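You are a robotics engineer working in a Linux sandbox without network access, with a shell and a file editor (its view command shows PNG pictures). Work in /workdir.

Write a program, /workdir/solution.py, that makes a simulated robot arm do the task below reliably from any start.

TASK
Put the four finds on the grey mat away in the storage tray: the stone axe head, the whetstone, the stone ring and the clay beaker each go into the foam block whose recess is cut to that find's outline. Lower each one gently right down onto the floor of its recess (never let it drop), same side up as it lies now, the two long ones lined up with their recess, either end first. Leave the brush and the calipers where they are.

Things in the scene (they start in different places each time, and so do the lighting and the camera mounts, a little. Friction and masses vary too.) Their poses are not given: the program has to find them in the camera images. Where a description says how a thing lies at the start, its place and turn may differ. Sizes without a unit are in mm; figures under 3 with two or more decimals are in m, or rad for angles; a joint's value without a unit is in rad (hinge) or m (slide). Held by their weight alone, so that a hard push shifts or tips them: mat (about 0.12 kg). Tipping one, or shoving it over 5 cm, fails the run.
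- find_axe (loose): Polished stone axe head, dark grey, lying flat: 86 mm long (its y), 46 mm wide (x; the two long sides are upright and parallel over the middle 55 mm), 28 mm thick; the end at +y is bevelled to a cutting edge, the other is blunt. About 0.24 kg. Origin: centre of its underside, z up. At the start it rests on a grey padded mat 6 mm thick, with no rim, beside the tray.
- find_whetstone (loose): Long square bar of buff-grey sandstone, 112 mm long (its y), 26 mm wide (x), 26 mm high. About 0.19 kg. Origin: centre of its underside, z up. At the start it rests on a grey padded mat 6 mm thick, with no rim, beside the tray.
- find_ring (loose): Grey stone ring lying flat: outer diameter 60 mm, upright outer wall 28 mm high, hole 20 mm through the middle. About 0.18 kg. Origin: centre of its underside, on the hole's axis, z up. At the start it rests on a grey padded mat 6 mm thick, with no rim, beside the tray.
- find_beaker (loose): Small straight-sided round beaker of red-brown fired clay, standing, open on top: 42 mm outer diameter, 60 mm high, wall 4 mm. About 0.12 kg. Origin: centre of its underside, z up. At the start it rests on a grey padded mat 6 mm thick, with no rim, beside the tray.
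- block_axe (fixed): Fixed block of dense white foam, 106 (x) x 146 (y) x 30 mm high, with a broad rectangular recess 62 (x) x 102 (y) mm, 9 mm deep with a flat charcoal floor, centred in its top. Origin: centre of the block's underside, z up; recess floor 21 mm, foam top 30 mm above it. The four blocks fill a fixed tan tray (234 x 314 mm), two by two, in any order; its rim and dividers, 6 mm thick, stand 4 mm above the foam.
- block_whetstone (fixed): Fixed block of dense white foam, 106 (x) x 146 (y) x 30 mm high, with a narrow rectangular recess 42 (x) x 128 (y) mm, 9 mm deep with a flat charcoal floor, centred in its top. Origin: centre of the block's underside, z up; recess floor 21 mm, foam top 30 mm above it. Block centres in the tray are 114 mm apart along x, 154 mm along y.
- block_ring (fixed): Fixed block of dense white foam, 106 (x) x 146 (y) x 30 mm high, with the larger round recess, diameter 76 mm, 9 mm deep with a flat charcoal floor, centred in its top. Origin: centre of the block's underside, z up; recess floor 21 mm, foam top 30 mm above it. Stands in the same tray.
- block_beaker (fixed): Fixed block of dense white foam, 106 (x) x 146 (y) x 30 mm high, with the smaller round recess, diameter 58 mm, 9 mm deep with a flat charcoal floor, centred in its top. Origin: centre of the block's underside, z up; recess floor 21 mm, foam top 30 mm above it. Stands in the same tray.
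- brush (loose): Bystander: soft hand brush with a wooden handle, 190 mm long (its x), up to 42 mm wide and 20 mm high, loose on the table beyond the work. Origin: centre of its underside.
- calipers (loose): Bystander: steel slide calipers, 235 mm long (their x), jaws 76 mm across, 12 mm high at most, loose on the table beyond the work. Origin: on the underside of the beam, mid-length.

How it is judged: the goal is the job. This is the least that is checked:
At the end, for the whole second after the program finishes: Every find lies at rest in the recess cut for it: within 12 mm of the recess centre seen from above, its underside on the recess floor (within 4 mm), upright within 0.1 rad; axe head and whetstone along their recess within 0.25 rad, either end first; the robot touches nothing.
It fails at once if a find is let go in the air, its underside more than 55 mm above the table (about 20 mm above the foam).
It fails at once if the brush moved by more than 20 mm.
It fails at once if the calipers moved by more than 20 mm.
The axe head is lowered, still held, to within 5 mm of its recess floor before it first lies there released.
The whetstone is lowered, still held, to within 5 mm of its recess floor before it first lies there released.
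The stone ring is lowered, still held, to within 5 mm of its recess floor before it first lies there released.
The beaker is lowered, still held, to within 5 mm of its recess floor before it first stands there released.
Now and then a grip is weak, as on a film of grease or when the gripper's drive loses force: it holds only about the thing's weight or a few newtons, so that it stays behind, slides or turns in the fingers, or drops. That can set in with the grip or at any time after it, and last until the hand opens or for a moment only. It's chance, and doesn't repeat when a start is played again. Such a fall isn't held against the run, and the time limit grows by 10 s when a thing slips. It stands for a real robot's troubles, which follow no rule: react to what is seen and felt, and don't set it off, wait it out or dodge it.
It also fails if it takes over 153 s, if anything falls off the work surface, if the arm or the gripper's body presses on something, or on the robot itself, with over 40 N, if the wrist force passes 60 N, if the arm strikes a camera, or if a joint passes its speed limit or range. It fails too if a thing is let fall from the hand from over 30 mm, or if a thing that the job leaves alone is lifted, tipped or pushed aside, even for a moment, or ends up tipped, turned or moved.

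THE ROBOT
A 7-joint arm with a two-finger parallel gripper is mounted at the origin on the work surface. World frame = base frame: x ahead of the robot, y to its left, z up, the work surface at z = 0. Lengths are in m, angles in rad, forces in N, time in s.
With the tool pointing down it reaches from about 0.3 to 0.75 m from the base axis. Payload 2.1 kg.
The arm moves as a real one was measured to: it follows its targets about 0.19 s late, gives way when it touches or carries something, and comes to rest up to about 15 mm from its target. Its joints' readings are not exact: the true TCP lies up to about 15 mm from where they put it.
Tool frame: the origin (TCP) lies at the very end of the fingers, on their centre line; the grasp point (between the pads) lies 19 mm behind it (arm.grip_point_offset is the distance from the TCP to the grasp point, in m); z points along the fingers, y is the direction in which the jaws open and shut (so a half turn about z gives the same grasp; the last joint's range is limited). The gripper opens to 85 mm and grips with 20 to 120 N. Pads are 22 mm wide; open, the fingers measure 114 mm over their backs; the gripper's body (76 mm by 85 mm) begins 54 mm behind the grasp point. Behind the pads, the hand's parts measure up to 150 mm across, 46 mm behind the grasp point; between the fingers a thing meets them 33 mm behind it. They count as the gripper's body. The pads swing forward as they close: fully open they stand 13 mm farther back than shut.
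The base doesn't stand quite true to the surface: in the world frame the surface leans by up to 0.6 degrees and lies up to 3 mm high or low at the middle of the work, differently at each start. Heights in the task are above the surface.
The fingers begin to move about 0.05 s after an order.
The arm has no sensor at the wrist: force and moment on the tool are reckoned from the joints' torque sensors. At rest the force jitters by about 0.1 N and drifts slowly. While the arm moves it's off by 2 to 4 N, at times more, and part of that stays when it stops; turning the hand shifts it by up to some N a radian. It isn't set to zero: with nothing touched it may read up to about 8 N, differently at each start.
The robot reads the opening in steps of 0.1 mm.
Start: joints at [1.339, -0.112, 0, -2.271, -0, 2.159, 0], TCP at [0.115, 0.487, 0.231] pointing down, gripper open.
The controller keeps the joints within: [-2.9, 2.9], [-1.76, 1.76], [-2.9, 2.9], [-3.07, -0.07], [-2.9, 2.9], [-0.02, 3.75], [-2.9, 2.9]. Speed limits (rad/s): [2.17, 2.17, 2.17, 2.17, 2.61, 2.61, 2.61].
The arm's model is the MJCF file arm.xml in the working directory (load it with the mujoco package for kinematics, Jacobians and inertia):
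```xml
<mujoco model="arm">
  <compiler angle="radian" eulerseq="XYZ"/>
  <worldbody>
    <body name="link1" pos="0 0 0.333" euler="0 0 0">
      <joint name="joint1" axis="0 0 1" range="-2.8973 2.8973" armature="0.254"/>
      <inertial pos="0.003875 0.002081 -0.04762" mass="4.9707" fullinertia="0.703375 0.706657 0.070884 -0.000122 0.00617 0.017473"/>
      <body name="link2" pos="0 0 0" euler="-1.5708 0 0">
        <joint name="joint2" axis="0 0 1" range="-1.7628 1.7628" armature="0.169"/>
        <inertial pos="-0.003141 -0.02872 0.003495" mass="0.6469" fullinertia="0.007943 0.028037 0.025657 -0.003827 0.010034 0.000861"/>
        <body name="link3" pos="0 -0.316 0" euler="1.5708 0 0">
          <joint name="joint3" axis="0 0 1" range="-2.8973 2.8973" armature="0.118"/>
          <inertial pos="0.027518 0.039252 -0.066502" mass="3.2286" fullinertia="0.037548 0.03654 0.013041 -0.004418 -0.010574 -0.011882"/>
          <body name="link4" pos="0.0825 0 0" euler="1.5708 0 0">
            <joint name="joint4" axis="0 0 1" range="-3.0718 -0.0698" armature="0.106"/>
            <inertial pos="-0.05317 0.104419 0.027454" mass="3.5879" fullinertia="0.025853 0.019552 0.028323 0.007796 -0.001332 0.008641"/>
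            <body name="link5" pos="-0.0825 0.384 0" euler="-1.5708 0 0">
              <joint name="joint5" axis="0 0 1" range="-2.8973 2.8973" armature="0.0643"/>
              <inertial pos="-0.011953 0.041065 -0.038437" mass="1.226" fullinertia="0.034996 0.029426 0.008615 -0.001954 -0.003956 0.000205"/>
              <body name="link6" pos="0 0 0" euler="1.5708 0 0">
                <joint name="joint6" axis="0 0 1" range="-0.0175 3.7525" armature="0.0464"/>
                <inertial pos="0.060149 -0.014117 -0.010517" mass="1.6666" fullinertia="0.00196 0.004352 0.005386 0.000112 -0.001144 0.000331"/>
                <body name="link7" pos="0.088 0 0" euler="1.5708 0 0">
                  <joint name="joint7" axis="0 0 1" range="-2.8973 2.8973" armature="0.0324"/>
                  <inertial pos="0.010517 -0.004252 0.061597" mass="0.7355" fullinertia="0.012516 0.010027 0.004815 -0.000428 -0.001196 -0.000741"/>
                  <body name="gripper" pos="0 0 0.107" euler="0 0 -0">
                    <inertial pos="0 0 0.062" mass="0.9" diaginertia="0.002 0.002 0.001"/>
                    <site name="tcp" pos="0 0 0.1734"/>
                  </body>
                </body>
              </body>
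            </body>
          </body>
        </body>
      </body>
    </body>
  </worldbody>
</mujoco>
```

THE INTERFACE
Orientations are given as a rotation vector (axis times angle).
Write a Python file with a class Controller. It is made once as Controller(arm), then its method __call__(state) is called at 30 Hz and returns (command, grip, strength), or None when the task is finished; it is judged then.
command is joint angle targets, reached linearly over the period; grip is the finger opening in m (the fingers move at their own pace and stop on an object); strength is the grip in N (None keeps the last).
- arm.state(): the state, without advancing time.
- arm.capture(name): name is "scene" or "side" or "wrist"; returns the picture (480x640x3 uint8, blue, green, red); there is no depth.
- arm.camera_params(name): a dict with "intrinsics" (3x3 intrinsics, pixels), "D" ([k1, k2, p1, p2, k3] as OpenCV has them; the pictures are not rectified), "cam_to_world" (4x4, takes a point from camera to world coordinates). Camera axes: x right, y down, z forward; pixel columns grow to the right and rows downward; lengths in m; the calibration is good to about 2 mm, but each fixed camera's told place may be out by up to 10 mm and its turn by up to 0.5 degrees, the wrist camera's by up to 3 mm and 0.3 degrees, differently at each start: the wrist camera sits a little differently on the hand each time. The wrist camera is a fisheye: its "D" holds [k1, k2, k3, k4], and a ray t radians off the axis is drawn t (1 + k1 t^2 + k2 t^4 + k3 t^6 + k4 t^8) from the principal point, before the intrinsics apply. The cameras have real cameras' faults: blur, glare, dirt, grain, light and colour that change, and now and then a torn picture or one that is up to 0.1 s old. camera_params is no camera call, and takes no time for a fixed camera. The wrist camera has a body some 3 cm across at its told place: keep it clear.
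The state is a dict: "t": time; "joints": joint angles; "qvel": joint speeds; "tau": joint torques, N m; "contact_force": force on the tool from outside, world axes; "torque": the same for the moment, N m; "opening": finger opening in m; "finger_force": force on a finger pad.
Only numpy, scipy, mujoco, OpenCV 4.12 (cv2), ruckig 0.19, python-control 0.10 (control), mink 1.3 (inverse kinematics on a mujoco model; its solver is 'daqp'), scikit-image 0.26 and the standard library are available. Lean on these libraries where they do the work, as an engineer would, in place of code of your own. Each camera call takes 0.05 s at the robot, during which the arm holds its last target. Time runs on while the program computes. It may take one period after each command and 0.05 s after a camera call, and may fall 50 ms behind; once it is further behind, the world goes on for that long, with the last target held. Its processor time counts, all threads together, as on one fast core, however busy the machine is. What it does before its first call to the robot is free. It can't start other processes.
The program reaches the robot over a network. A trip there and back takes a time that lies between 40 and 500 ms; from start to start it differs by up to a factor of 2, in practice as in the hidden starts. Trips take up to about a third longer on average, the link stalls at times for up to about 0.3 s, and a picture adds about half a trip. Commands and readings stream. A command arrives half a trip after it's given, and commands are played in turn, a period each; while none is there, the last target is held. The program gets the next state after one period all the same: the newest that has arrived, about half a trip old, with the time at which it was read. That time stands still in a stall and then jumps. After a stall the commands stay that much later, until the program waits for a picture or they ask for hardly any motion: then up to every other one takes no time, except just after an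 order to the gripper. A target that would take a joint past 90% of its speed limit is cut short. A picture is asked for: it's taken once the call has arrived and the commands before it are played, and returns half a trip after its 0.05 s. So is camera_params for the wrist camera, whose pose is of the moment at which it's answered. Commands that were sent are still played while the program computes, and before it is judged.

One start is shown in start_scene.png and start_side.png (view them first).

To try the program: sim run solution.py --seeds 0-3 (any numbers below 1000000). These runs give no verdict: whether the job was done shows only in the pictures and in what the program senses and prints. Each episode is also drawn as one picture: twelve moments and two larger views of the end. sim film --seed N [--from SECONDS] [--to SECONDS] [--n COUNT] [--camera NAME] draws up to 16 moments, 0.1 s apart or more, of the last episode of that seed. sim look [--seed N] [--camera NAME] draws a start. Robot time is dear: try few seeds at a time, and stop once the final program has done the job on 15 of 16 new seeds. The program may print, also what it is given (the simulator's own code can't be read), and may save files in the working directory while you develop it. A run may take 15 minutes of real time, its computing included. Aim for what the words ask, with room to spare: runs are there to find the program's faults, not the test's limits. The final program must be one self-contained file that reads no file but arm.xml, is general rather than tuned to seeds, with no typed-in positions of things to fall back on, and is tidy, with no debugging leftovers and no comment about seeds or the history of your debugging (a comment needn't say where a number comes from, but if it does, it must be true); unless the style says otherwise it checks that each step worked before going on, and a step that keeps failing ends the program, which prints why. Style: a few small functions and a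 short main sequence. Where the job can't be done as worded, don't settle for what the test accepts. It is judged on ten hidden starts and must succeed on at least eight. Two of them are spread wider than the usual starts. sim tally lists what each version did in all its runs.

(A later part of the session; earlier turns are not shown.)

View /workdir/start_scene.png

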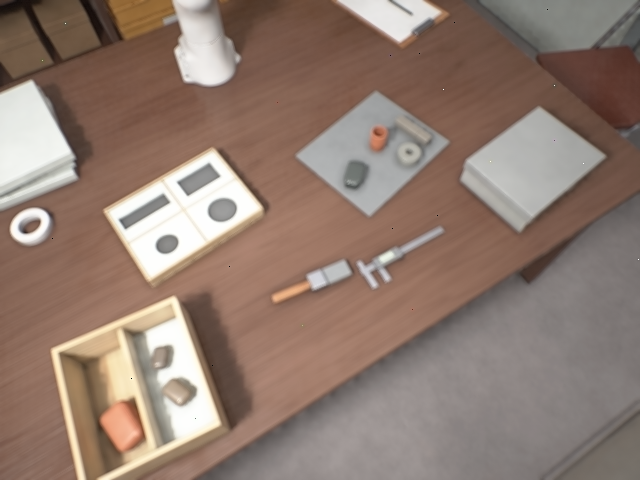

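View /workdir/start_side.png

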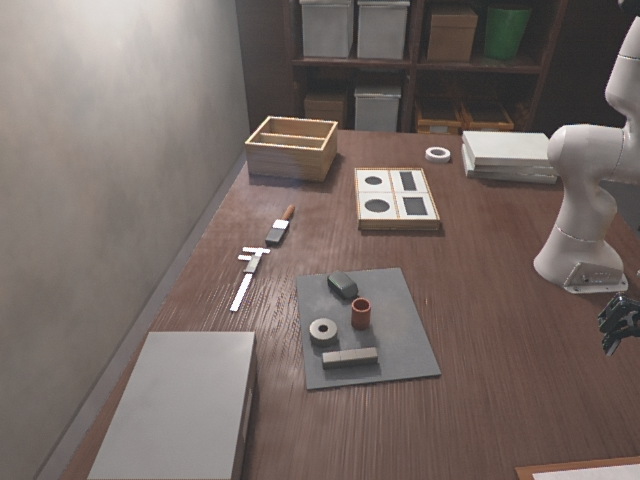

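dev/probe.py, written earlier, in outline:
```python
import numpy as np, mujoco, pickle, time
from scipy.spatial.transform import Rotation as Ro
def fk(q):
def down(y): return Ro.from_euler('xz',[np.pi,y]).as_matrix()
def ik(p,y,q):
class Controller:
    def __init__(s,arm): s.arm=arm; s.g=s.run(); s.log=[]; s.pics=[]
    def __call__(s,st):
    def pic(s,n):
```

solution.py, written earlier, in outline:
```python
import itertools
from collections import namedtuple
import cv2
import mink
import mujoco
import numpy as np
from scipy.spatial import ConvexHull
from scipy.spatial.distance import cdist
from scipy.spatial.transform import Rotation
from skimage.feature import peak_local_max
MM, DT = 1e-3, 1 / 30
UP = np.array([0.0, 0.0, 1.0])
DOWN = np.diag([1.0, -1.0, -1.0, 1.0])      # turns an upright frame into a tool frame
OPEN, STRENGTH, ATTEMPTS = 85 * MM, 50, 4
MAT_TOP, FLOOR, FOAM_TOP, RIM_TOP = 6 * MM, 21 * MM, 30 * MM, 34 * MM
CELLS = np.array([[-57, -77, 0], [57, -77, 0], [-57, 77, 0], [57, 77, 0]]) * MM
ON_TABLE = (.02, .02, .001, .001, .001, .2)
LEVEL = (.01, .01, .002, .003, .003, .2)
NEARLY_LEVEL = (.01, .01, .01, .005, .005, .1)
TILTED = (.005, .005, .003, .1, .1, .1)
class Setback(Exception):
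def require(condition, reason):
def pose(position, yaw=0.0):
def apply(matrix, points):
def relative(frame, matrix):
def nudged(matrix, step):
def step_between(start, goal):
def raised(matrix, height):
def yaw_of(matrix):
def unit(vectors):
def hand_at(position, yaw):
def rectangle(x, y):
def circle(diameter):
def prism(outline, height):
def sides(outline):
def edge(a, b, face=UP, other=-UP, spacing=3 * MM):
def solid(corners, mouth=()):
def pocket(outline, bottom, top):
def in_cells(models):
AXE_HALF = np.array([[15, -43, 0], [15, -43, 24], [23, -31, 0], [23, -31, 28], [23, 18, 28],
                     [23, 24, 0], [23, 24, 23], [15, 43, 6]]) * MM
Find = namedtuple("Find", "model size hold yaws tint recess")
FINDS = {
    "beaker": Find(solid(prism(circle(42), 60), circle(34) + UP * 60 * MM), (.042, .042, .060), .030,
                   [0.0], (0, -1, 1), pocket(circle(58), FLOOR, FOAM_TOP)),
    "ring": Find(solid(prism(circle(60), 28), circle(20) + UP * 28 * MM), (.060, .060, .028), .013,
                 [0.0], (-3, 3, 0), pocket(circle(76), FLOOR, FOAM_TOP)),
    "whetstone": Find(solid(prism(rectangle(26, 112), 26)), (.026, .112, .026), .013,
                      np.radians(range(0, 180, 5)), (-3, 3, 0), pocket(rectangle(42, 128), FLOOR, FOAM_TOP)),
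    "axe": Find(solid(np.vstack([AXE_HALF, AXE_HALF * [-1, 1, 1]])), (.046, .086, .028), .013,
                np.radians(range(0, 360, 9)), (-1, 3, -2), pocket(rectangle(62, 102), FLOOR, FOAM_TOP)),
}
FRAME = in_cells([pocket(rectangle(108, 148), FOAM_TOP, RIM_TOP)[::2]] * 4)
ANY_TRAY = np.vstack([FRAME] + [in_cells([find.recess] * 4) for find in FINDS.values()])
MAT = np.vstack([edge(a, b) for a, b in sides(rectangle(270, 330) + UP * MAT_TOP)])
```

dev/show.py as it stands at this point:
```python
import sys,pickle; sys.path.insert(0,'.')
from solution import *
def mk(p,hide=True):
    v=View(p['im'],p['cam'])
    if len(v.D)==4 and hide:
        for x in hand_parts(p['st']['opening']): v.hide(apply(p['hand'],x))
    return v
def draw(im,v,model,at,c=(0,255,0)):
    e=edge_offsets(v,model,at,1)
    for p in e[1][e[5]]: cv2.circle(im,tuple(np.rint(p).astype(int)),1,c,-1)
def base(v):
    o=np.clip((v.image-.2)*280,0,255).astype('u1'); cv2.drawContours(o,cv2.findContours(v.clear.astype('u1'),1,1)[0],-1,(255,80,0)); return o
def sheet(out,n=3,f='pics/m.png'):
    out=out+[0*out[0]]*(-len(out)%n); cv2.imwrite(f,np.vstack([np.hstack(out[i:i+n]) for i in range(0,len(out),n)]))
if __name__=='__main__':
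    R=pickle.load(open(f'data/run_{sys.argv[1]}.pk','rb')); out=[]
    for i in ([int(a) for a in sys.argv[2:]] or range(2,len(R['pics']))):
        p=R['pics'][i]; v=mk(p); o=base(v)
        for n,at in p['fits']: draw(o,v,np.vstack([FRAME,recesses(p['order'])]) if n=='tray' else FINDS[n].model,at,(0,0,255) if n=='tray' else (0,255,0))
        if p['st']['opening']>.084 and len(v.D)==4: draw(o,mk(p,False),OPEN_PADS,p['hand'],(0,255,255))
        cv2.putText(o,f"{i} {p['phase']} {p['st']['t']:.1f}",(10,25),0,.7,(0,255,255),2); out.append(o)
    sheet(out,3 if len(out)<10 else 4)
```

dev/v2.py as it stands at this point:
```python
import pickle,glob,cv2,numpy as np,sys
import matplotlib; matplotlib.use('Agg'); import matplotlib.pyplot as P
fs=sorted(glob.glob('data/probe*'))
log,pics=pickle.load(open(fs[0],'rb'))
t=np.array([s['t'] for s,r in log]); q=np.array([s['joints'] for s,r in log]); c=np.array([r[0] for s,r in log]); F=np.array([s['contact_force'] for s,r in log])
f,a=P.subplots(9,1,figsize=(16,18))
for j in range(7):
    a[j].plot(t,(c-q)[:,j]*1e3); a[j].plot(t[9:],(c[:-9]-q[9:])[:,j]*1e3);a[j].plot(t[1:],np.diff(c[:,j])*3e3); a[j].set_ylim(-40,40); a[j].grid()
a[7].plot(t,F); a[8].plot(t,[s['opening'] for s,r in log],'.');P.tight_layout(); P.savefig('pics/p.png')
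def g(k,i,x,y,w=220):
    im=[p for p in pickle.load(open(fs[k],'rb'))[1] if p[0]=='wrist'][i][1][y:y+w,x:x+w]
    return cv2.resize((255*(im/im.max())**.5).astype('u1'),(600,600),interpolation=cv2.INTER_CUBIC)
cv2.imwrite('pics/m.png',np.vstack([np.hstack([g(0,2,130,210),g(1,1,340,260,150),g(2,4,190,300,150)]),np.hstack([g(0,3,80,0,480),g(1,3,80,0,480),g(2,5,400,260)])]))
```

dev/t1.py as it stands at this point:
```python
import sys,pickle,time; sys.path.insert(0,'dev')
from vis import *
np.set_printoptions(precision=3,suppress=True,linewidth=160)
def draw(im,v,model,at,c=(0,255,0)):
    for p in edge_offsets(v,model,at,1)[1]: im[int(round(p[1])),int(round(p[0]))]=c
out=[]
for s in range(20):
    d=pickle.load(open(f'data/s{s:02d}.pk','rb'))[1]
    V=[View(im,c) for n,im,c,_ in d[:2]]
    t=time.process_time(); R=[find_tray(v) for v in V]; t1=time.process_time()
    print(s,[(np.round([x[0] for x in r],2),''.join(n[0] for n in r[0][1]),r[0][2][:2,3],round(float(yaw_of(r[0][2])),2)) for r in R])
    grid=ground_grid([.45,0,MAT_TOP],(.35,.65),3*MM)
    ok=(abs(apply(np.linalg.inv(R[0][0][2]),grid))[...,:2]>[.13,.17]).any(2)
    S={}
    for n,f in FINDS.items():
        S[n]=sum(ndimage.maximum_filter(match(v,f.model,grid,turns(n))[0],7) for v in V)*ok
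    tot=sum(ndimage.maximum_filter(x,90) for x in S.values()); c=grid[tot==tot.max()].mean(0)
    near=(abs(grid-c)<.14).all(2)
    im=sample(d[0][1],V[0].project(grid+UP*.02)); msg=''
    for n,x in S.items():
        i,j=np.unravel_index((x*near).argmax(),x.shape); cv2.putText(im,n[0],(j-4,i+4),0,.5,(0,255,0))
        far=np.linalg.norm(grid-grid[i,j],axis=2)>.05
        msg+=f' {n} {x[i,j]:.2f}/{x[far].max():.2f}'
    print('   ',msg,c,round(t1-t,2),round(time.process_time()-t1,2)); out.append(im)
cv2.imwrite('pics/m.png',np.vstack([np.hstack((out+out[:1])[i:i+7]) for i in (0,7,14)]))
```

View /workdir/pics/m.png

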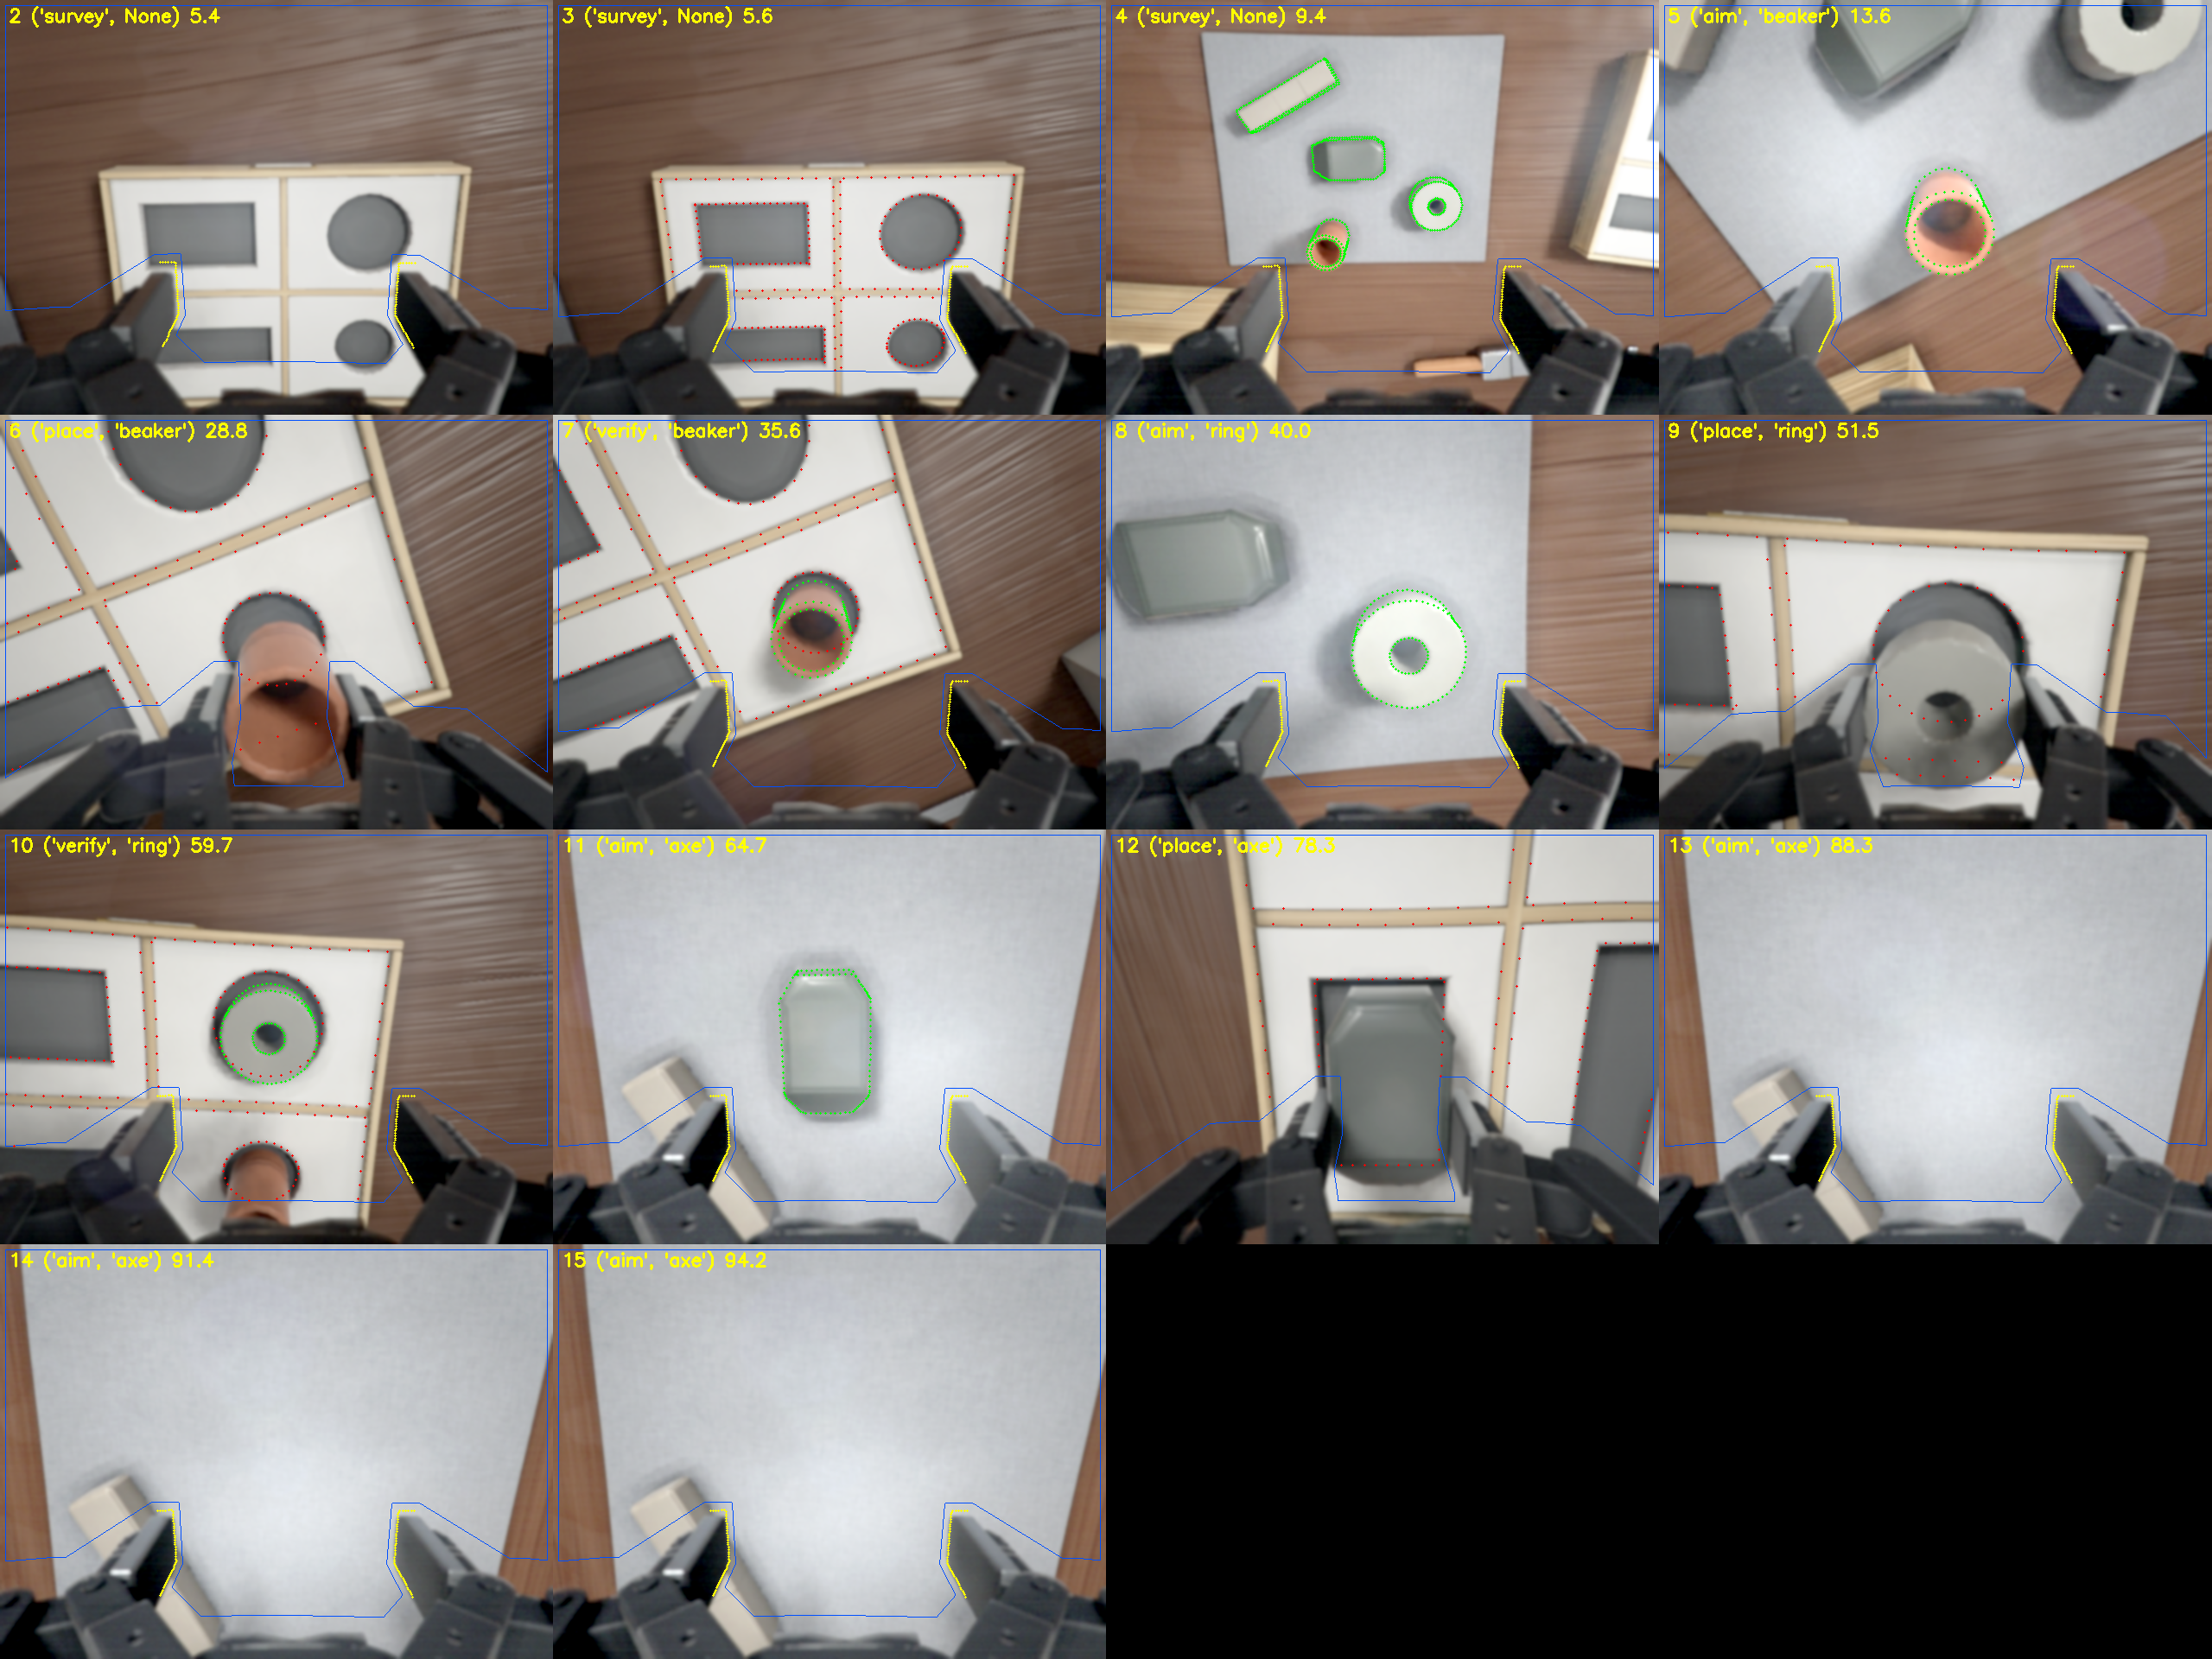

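```bash
cd /workdir; cat > dev/tr.py <<'E'
import sys,pickle; sys.path.insert(0,'.')
from solution import *
import matplotlib; matplotlib.use('Agg'); import matplotlib.pyplot as P
R=pickle.load(open(f'data/run_{sys.argv[1]}.pk','rb')); a0,a1=map(float,sys.argv[2:4])
L=[l for l in R['log'] if a0<=l[0]['t']<=a1]; t=np.array([l[0]['t'] for l in L])
E=np.array([step_between(l[1],l[2]) for l in L])*1e3; T=np.array([l[3] for l in L])*1e3
f,a=P.subplots(7,1,figsize=(19,17),sharex=True)
a[0].plot(t,E[:,:3]);a[0].set_ylim(-12,12);a[1].plot(t,E[:,3:]);a[1].set_ylim(-40,40);a[2].plot(t,T[:,:3]);a[2].plot(t,T[:,3:]/3,':')
a[3].plot(t,[l[0]['contact_force'] for l in L]);a[4].plot(t,[(l[1][2,3]*1e3,l[2][2,3]*1e3) for l in L]);a[5].plot(t,[(l[0]['opening']*1e3,l[0]['finger_force']) for l in L]);a[6].plot(t,[l[0]['torque'] for l in L])
for i in range(len(L)):
    if i==0 or L[i][5]!=L[i-1][5]:
        for x in a: x.axvline(t[i],c='k')
        a[0].text(t[i],10,str(L[i][5]))
for x in a: x.grid()
P.tight_layout();P.savefig('pics/p.png')
E
python dev/tr.py 0 39 84
cat > dev/t3.py <<'E'
import sys; sys.path.insert(0,'dev')
from show import *
from probe import fk
np.set_printoptions(precision=2,suppress=True,linewidth=160)
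V=[]
def add(im,c,st):
    p,R=fk(st['joints']); h=pose(p); h[:3,:3]=R; V.append((View(im,c),h))
for s in range(20): add(*pickle.load(open(f'data/s{s:02d}.pk','rb'))[1][2][1:])
for x0,x1,z in [(-11,11,-13),(-10,10,-13),(-9.5,10,-13),(-9,9,-13),(-9,10,-13),(-8,10,-13)]:
    O=np.array([[x0,48,z],[x0,42.7,z],[x1,42.7,z],[x1+.5,42.7,-33]])*MM
    M=np.vstack([edge(a,b,spacing=MM) for s in (-1,1) for a,b in itertools.pairwise(O*[1,s,1])])
    r=[]
    for v,h in V:
        f=refine(v,M,h,(.003,.003,.002,1e-4,1e-4,1e-4),(8,6,4,3,2,1.5)); r.append([*relative(h,f)[:3,3]*1e3,support(v,M,f)])
    r=np.array(r); print(x0,x1,r.mean(0),r.std(0),r.min(0),r.max(0))
R=pickle.load(open('data/run_0.pk','rb'))['pics']
def g(i,x,y,w): return cv2.resize(cv2.normalize(R[i]['im'][y:y+w,x:x+w],None,0,255,cv2.NORM_MINMAX),(600,600),interpolation=cv2.INTER_CUBIC)
sheet([g(11,215,145,200),g(8,0,70,220),g(12,190,165,260),g(5,170,0,200),g(13,430,280,130),g(13,110,280,130)])
E
python dev/t3.py
```

View /workdir/pics/p.png

View /workdir/pics/m.png

```text
-11 11 [ 0.49  1.45 -0.52  0.76] [1.48 1.17 1.95 0.1 ] [-1.61  0.25 -2.96  0.51] [4.95 4.39 4.82 0.83]
-10 10 [ 1.38  1.52 -0.69  0.85] [1.15 1.18 1.71 0.13] [-0.76  0.28 -3.03  0.5 ] [3.61 4.39 2.46 0.94]
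-9.5 10 [ 1.22  1.53 -0.54  0.85] [1.11 1.19 1.64 0.13] [-0.77  0.28 -2.84  0.48] [3.04 4.4  2.07 0.94]
-9 9 [ 2.23  1.54 -0.55  0.77] [1.14 1.19 1.56 0.11] [ 0.28  0.28 -2.87  0.45] [4.22 4.39 2.19 0.85]
-9 10 [ 1.09  1.53 -0.43  0.82] [1.09 1.19 1.59 0.13] [-0.74  0.28 -2.74  0.48] [2.77 4.4  2.26 0.92]
-8 10 [ 1.25  1.53 -0.53  0.77] [1.16 1.19 1.59 0.11] [-0.71  0.28 -2.87  0.45] [3.37 4.39 2.16 0.85]
```

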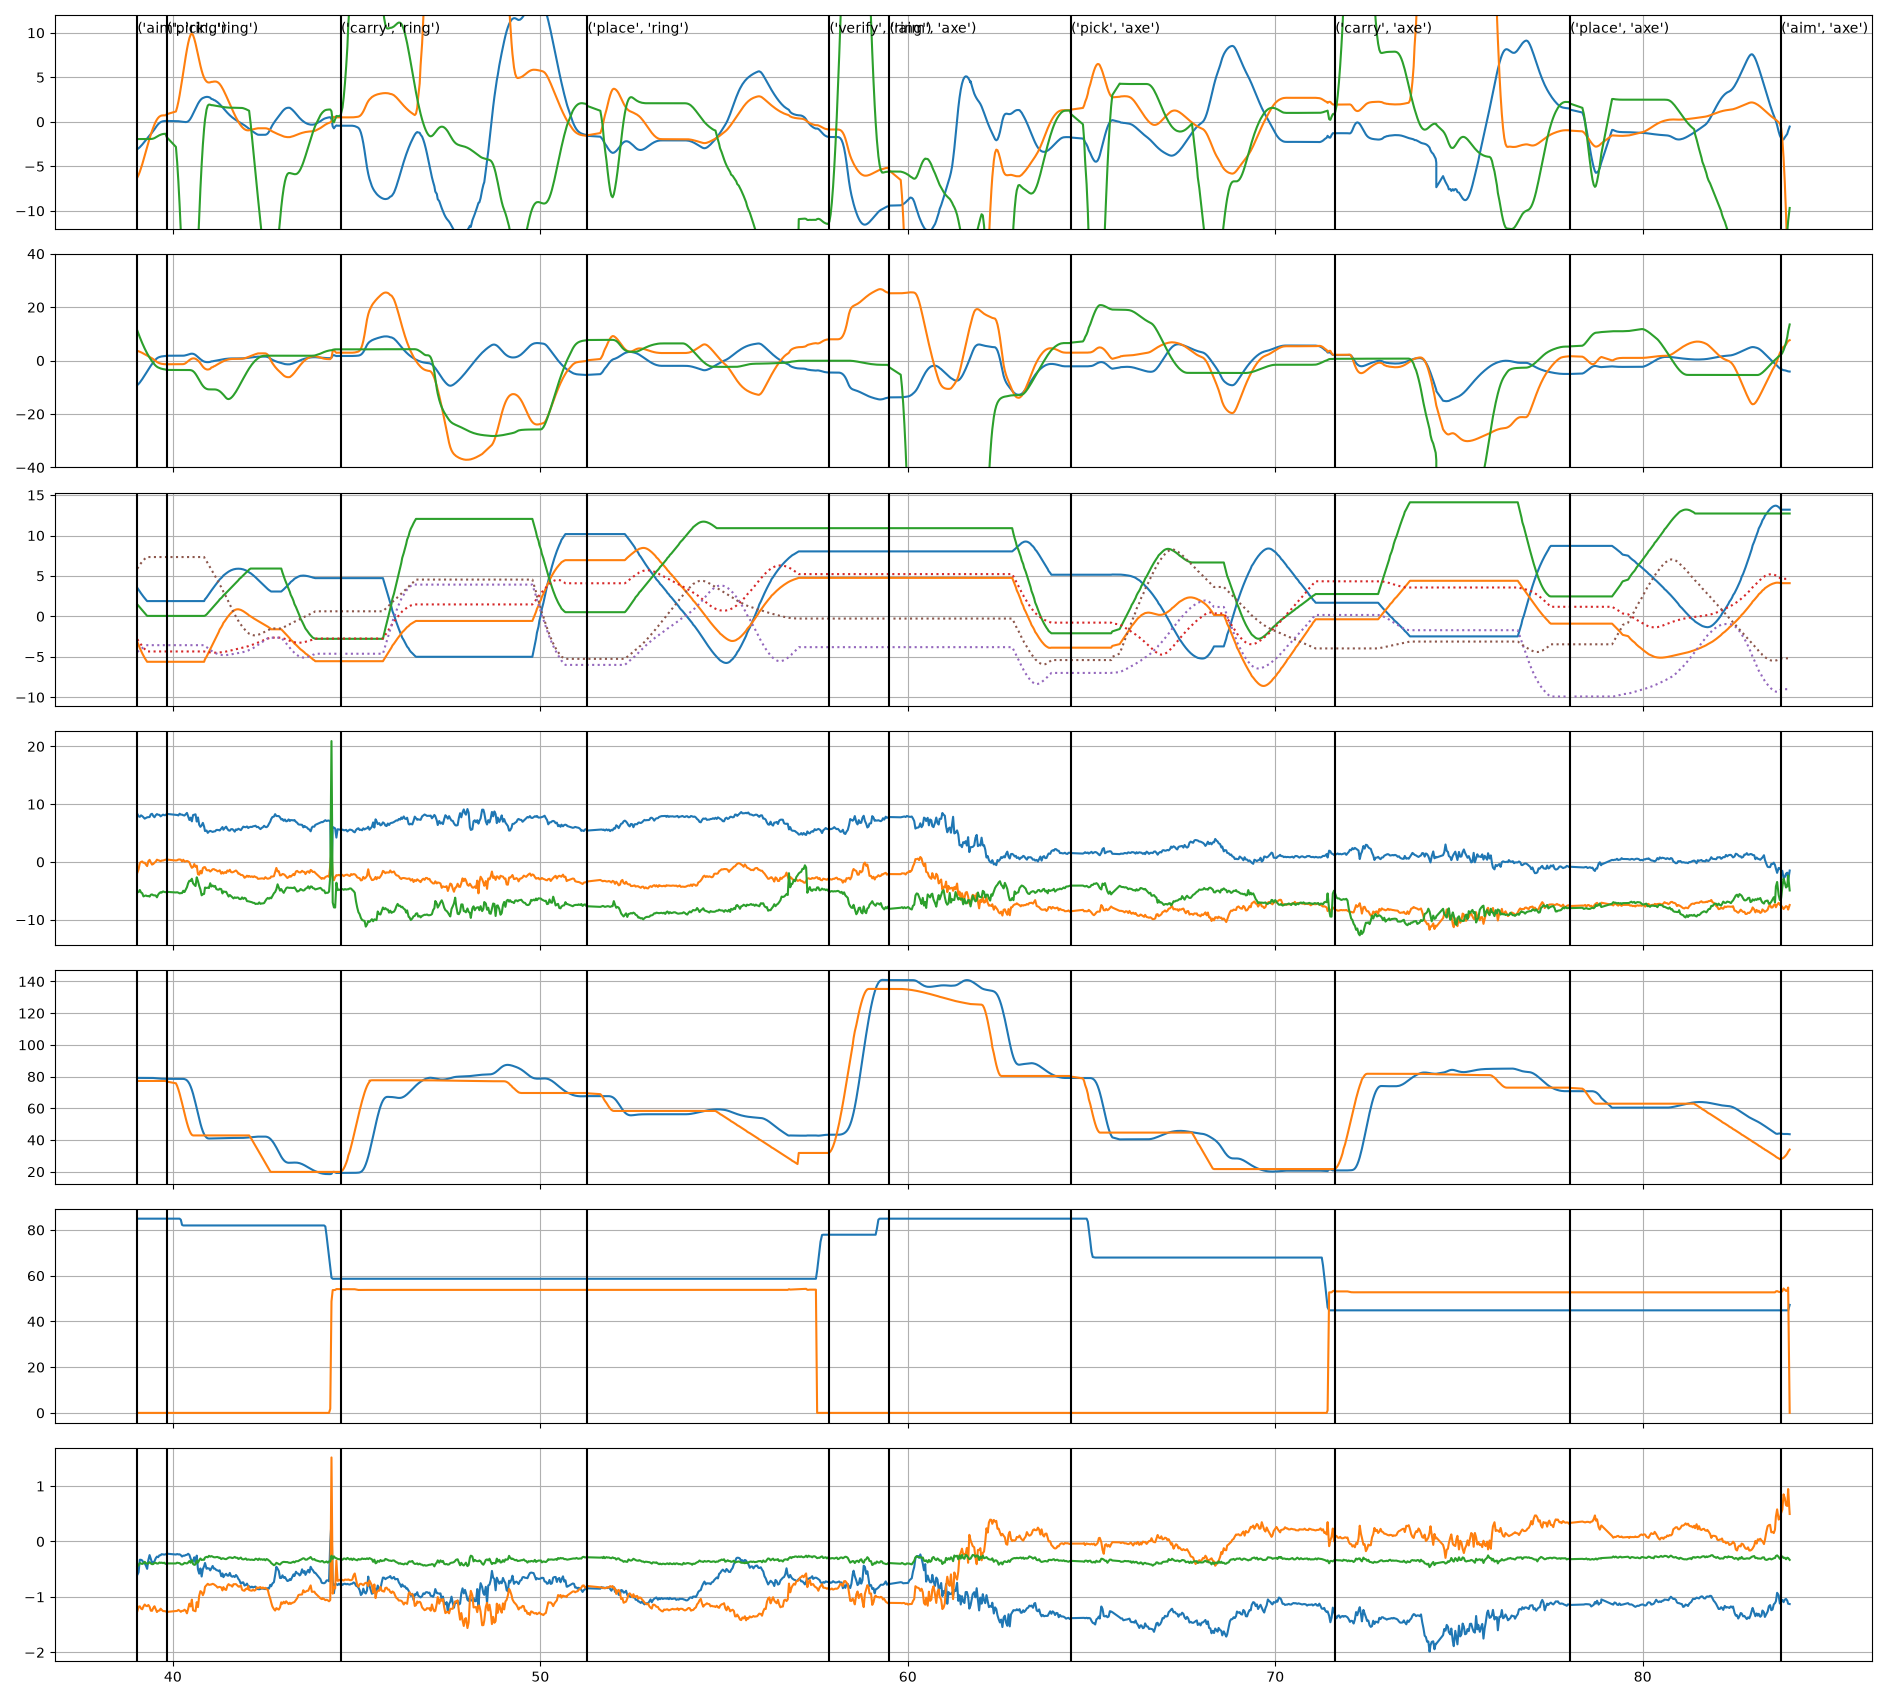

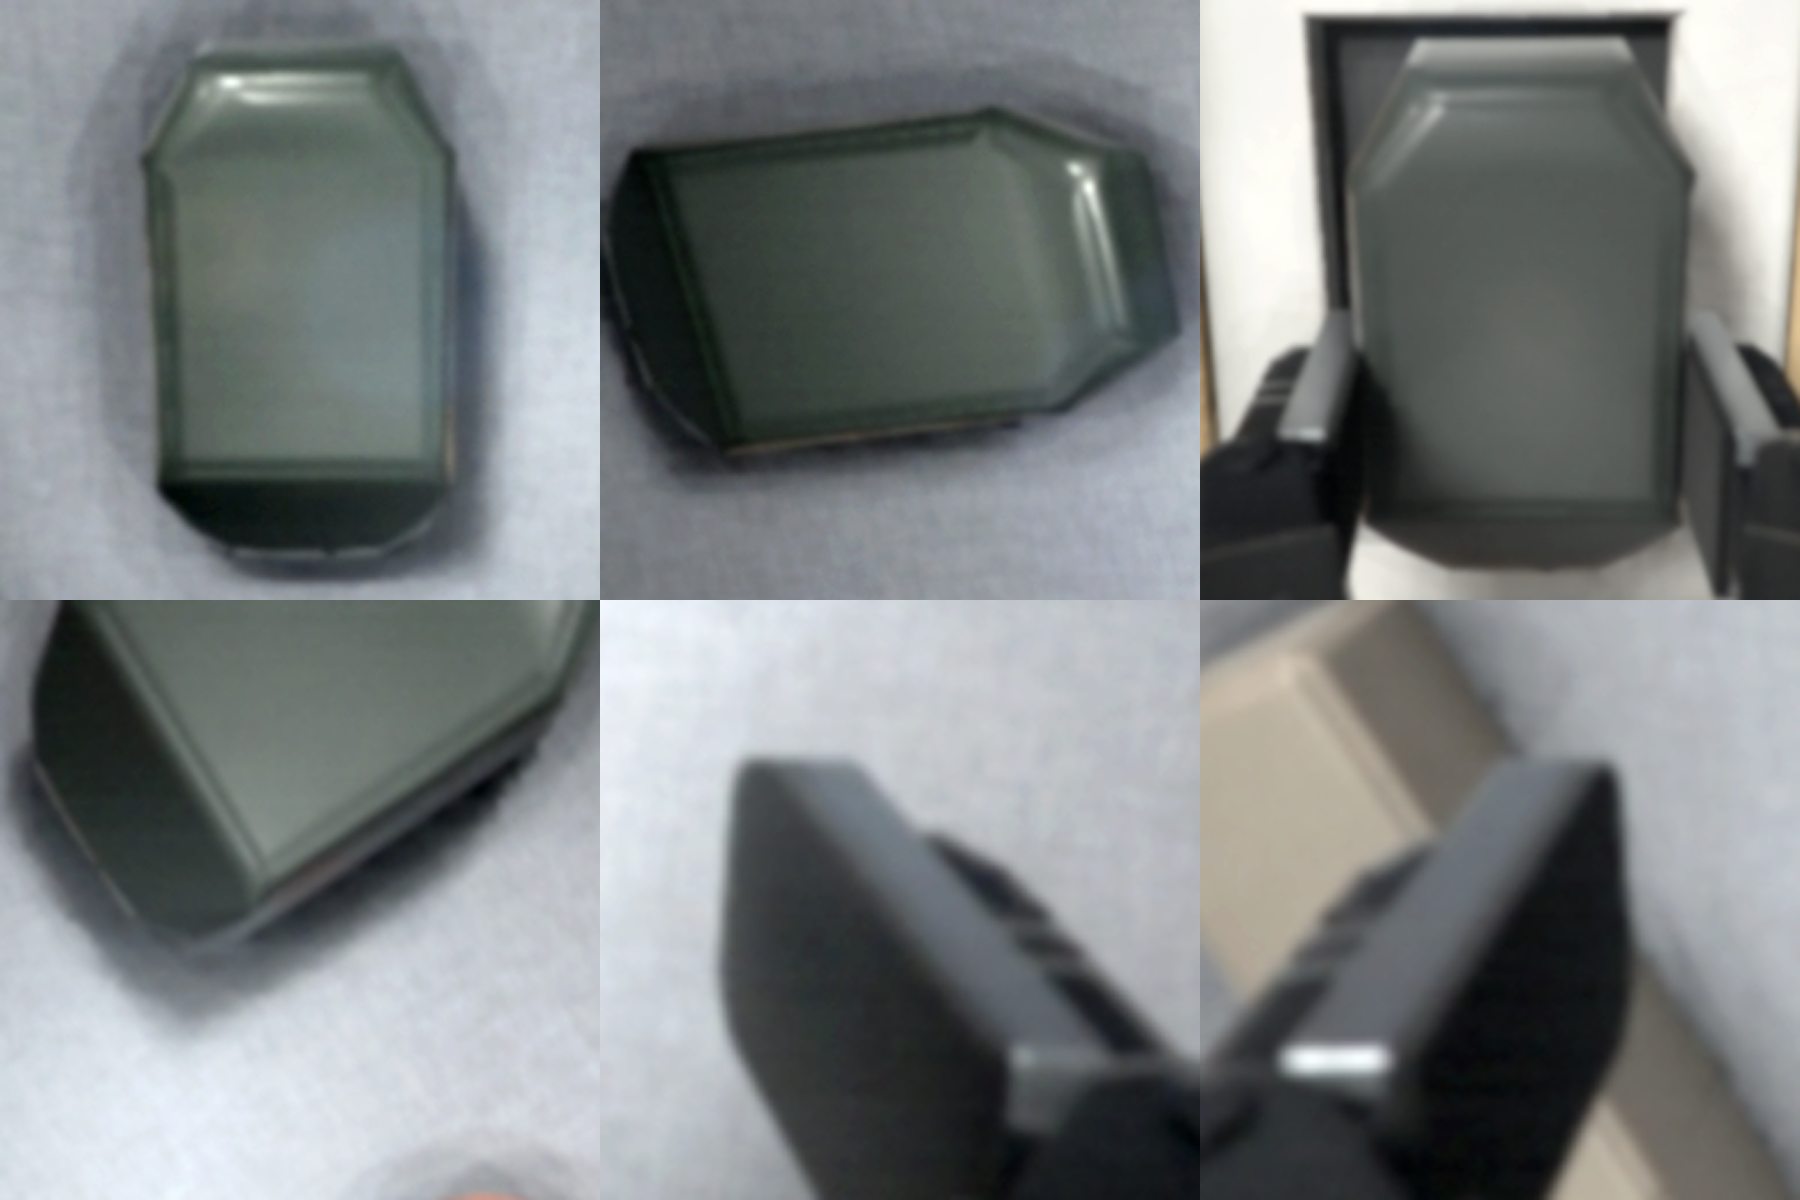

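```bash
cd /workdir; cat > dev/ident.py <<'E'
import sys,pickle,glob; sys.path.insert(0,'.'); sys.path.insert(0,'dev')
from solution import *
from probe import fk,M,D
from scipy.optimize import least_squares
from scipy.signal import savgol_filter as sg
np.set_printoptions(precision=3,suppress=True,linewidth=170)
L=pickle.load(open('data/run_0.pk','rb'))['log']
class A:
    def state(s): return L[0][0]
    def camera_params(s,n): return {'cam_to_world':np.eye(4)}
r=Robot(A()); C=[]
for l in L: r.target,r.trim=l[2],l[3]; C.append(next(r.step())[0])
C=np.array(C); t=np.array([l[0]['t'] for l in L]); q=np.array([l[0]['joints'] for l in L]); v=np.array([l[0]['qvel'] for l in L])
m=np.array([{'beaker':.12,'ring':.18,'axe':.24}.get(l[5][1],0)*(l[5][0] in('carry','place')) for l in L])
acc=sg(v,5,2,deriv=1,delta=DT,axis=0); Js=[];Ma=[];G=[]
for qi,a in zip(q,acc):
    D.qpos[:]=qi; mujoco.mj_forward(M,D); J=np.zeros((6,7)); mujoco.mj_jacSite(M,D,J[:3],J[3:],0); Js.append(J); x=np.zeros(7); mujoco.mj_mulM(M,D,x,a.copy()); Ma.append(x); G.append(D.qfrc_bias.copy())
Js=np.array(Js);Ma=np.array(Ma);G=np.array(G); n=np.arange(len(t))
bad=np.convolve(abs(np.diff(t,prepend=0)-DT)>.02,np.ones(20))[:len(t)]>0
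ok=(abs(v)>.006)&~bad[:,None]&(abs(v).max(1)<.25)[:,None]
print(ok.sum(0)); Kq=np.array([40,30,50,25,35,25,10.])
def tq(p):
    d,kx,kr,off,dx,dr=p[:6]; Dq=p[6:13]
    e=np.array([np.interp(n-d,n,C[:,j]) for j in range(7)]).T-q
    J=Js.copy(); J[:,0]+=off*J[:,4]; J[:,1]-=off*J[:,3]
    w=np.einsum('nij,nj->ni',J,e)*np.repeat([kx,kr],3)-np.einsum('nij,nj->ni',J,v)*np.repeat([dx,dr],3)
    return Kq*e+np.einsum('nij,ni->nj',J,w)-Dq*v-Ma-Js[:,2]*m[:,None]*9.81
def res(p): return (tq(p)-p[13:20]*np.sign(v)-p[20:27])[ok]
p0=np.r_[5,400,15,.1,37,2,4,6,5,5,3,2,1,np.ones(7)*.5,np.zeros(7)]
s=least_squares(res,p0,loss='soft_l1',f_scale=.1,x_scale='jac'); p=s.x; print(p[:6],p[6:13],p[13:20],p[20:],np.median(abs(s.fun)),sep='\n')
import matplotlib; matplotlib.use('Agg'); import matplotlib.pyplot as P
f,a=P.subplots(2,4,figsize=(18,9)); T=tq(p); g=~bad&(abs(v).max(1)<.25)
for j in range(7): a.flat[j].scatter(v[g,j],T[g,j],s=4,c=t[g]); a.flat[j].set_xlim(-.12,.12); a.flat[j].set_ylim(-2.5,2.5);a.flat[j].grid()
P.tight_layout();P.savefig('pics/p.png')
E
python dev/ident.py
```

View /workdir/pics/p.png

```text
[219 923  95 662 163 841 444]
[  6.339 335.06   10.47    0.165  32.12    1.284]
[ 7.307  6.783 -4.149  7.076  4.427  2.543  1.438]
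[0.781 1.13  0.704 0.636 0.73  0.723 0.263]
[-0.145 -0.891 -0.007  0.672  0.082  0.03  -0.076]
0.06614242076404239
```

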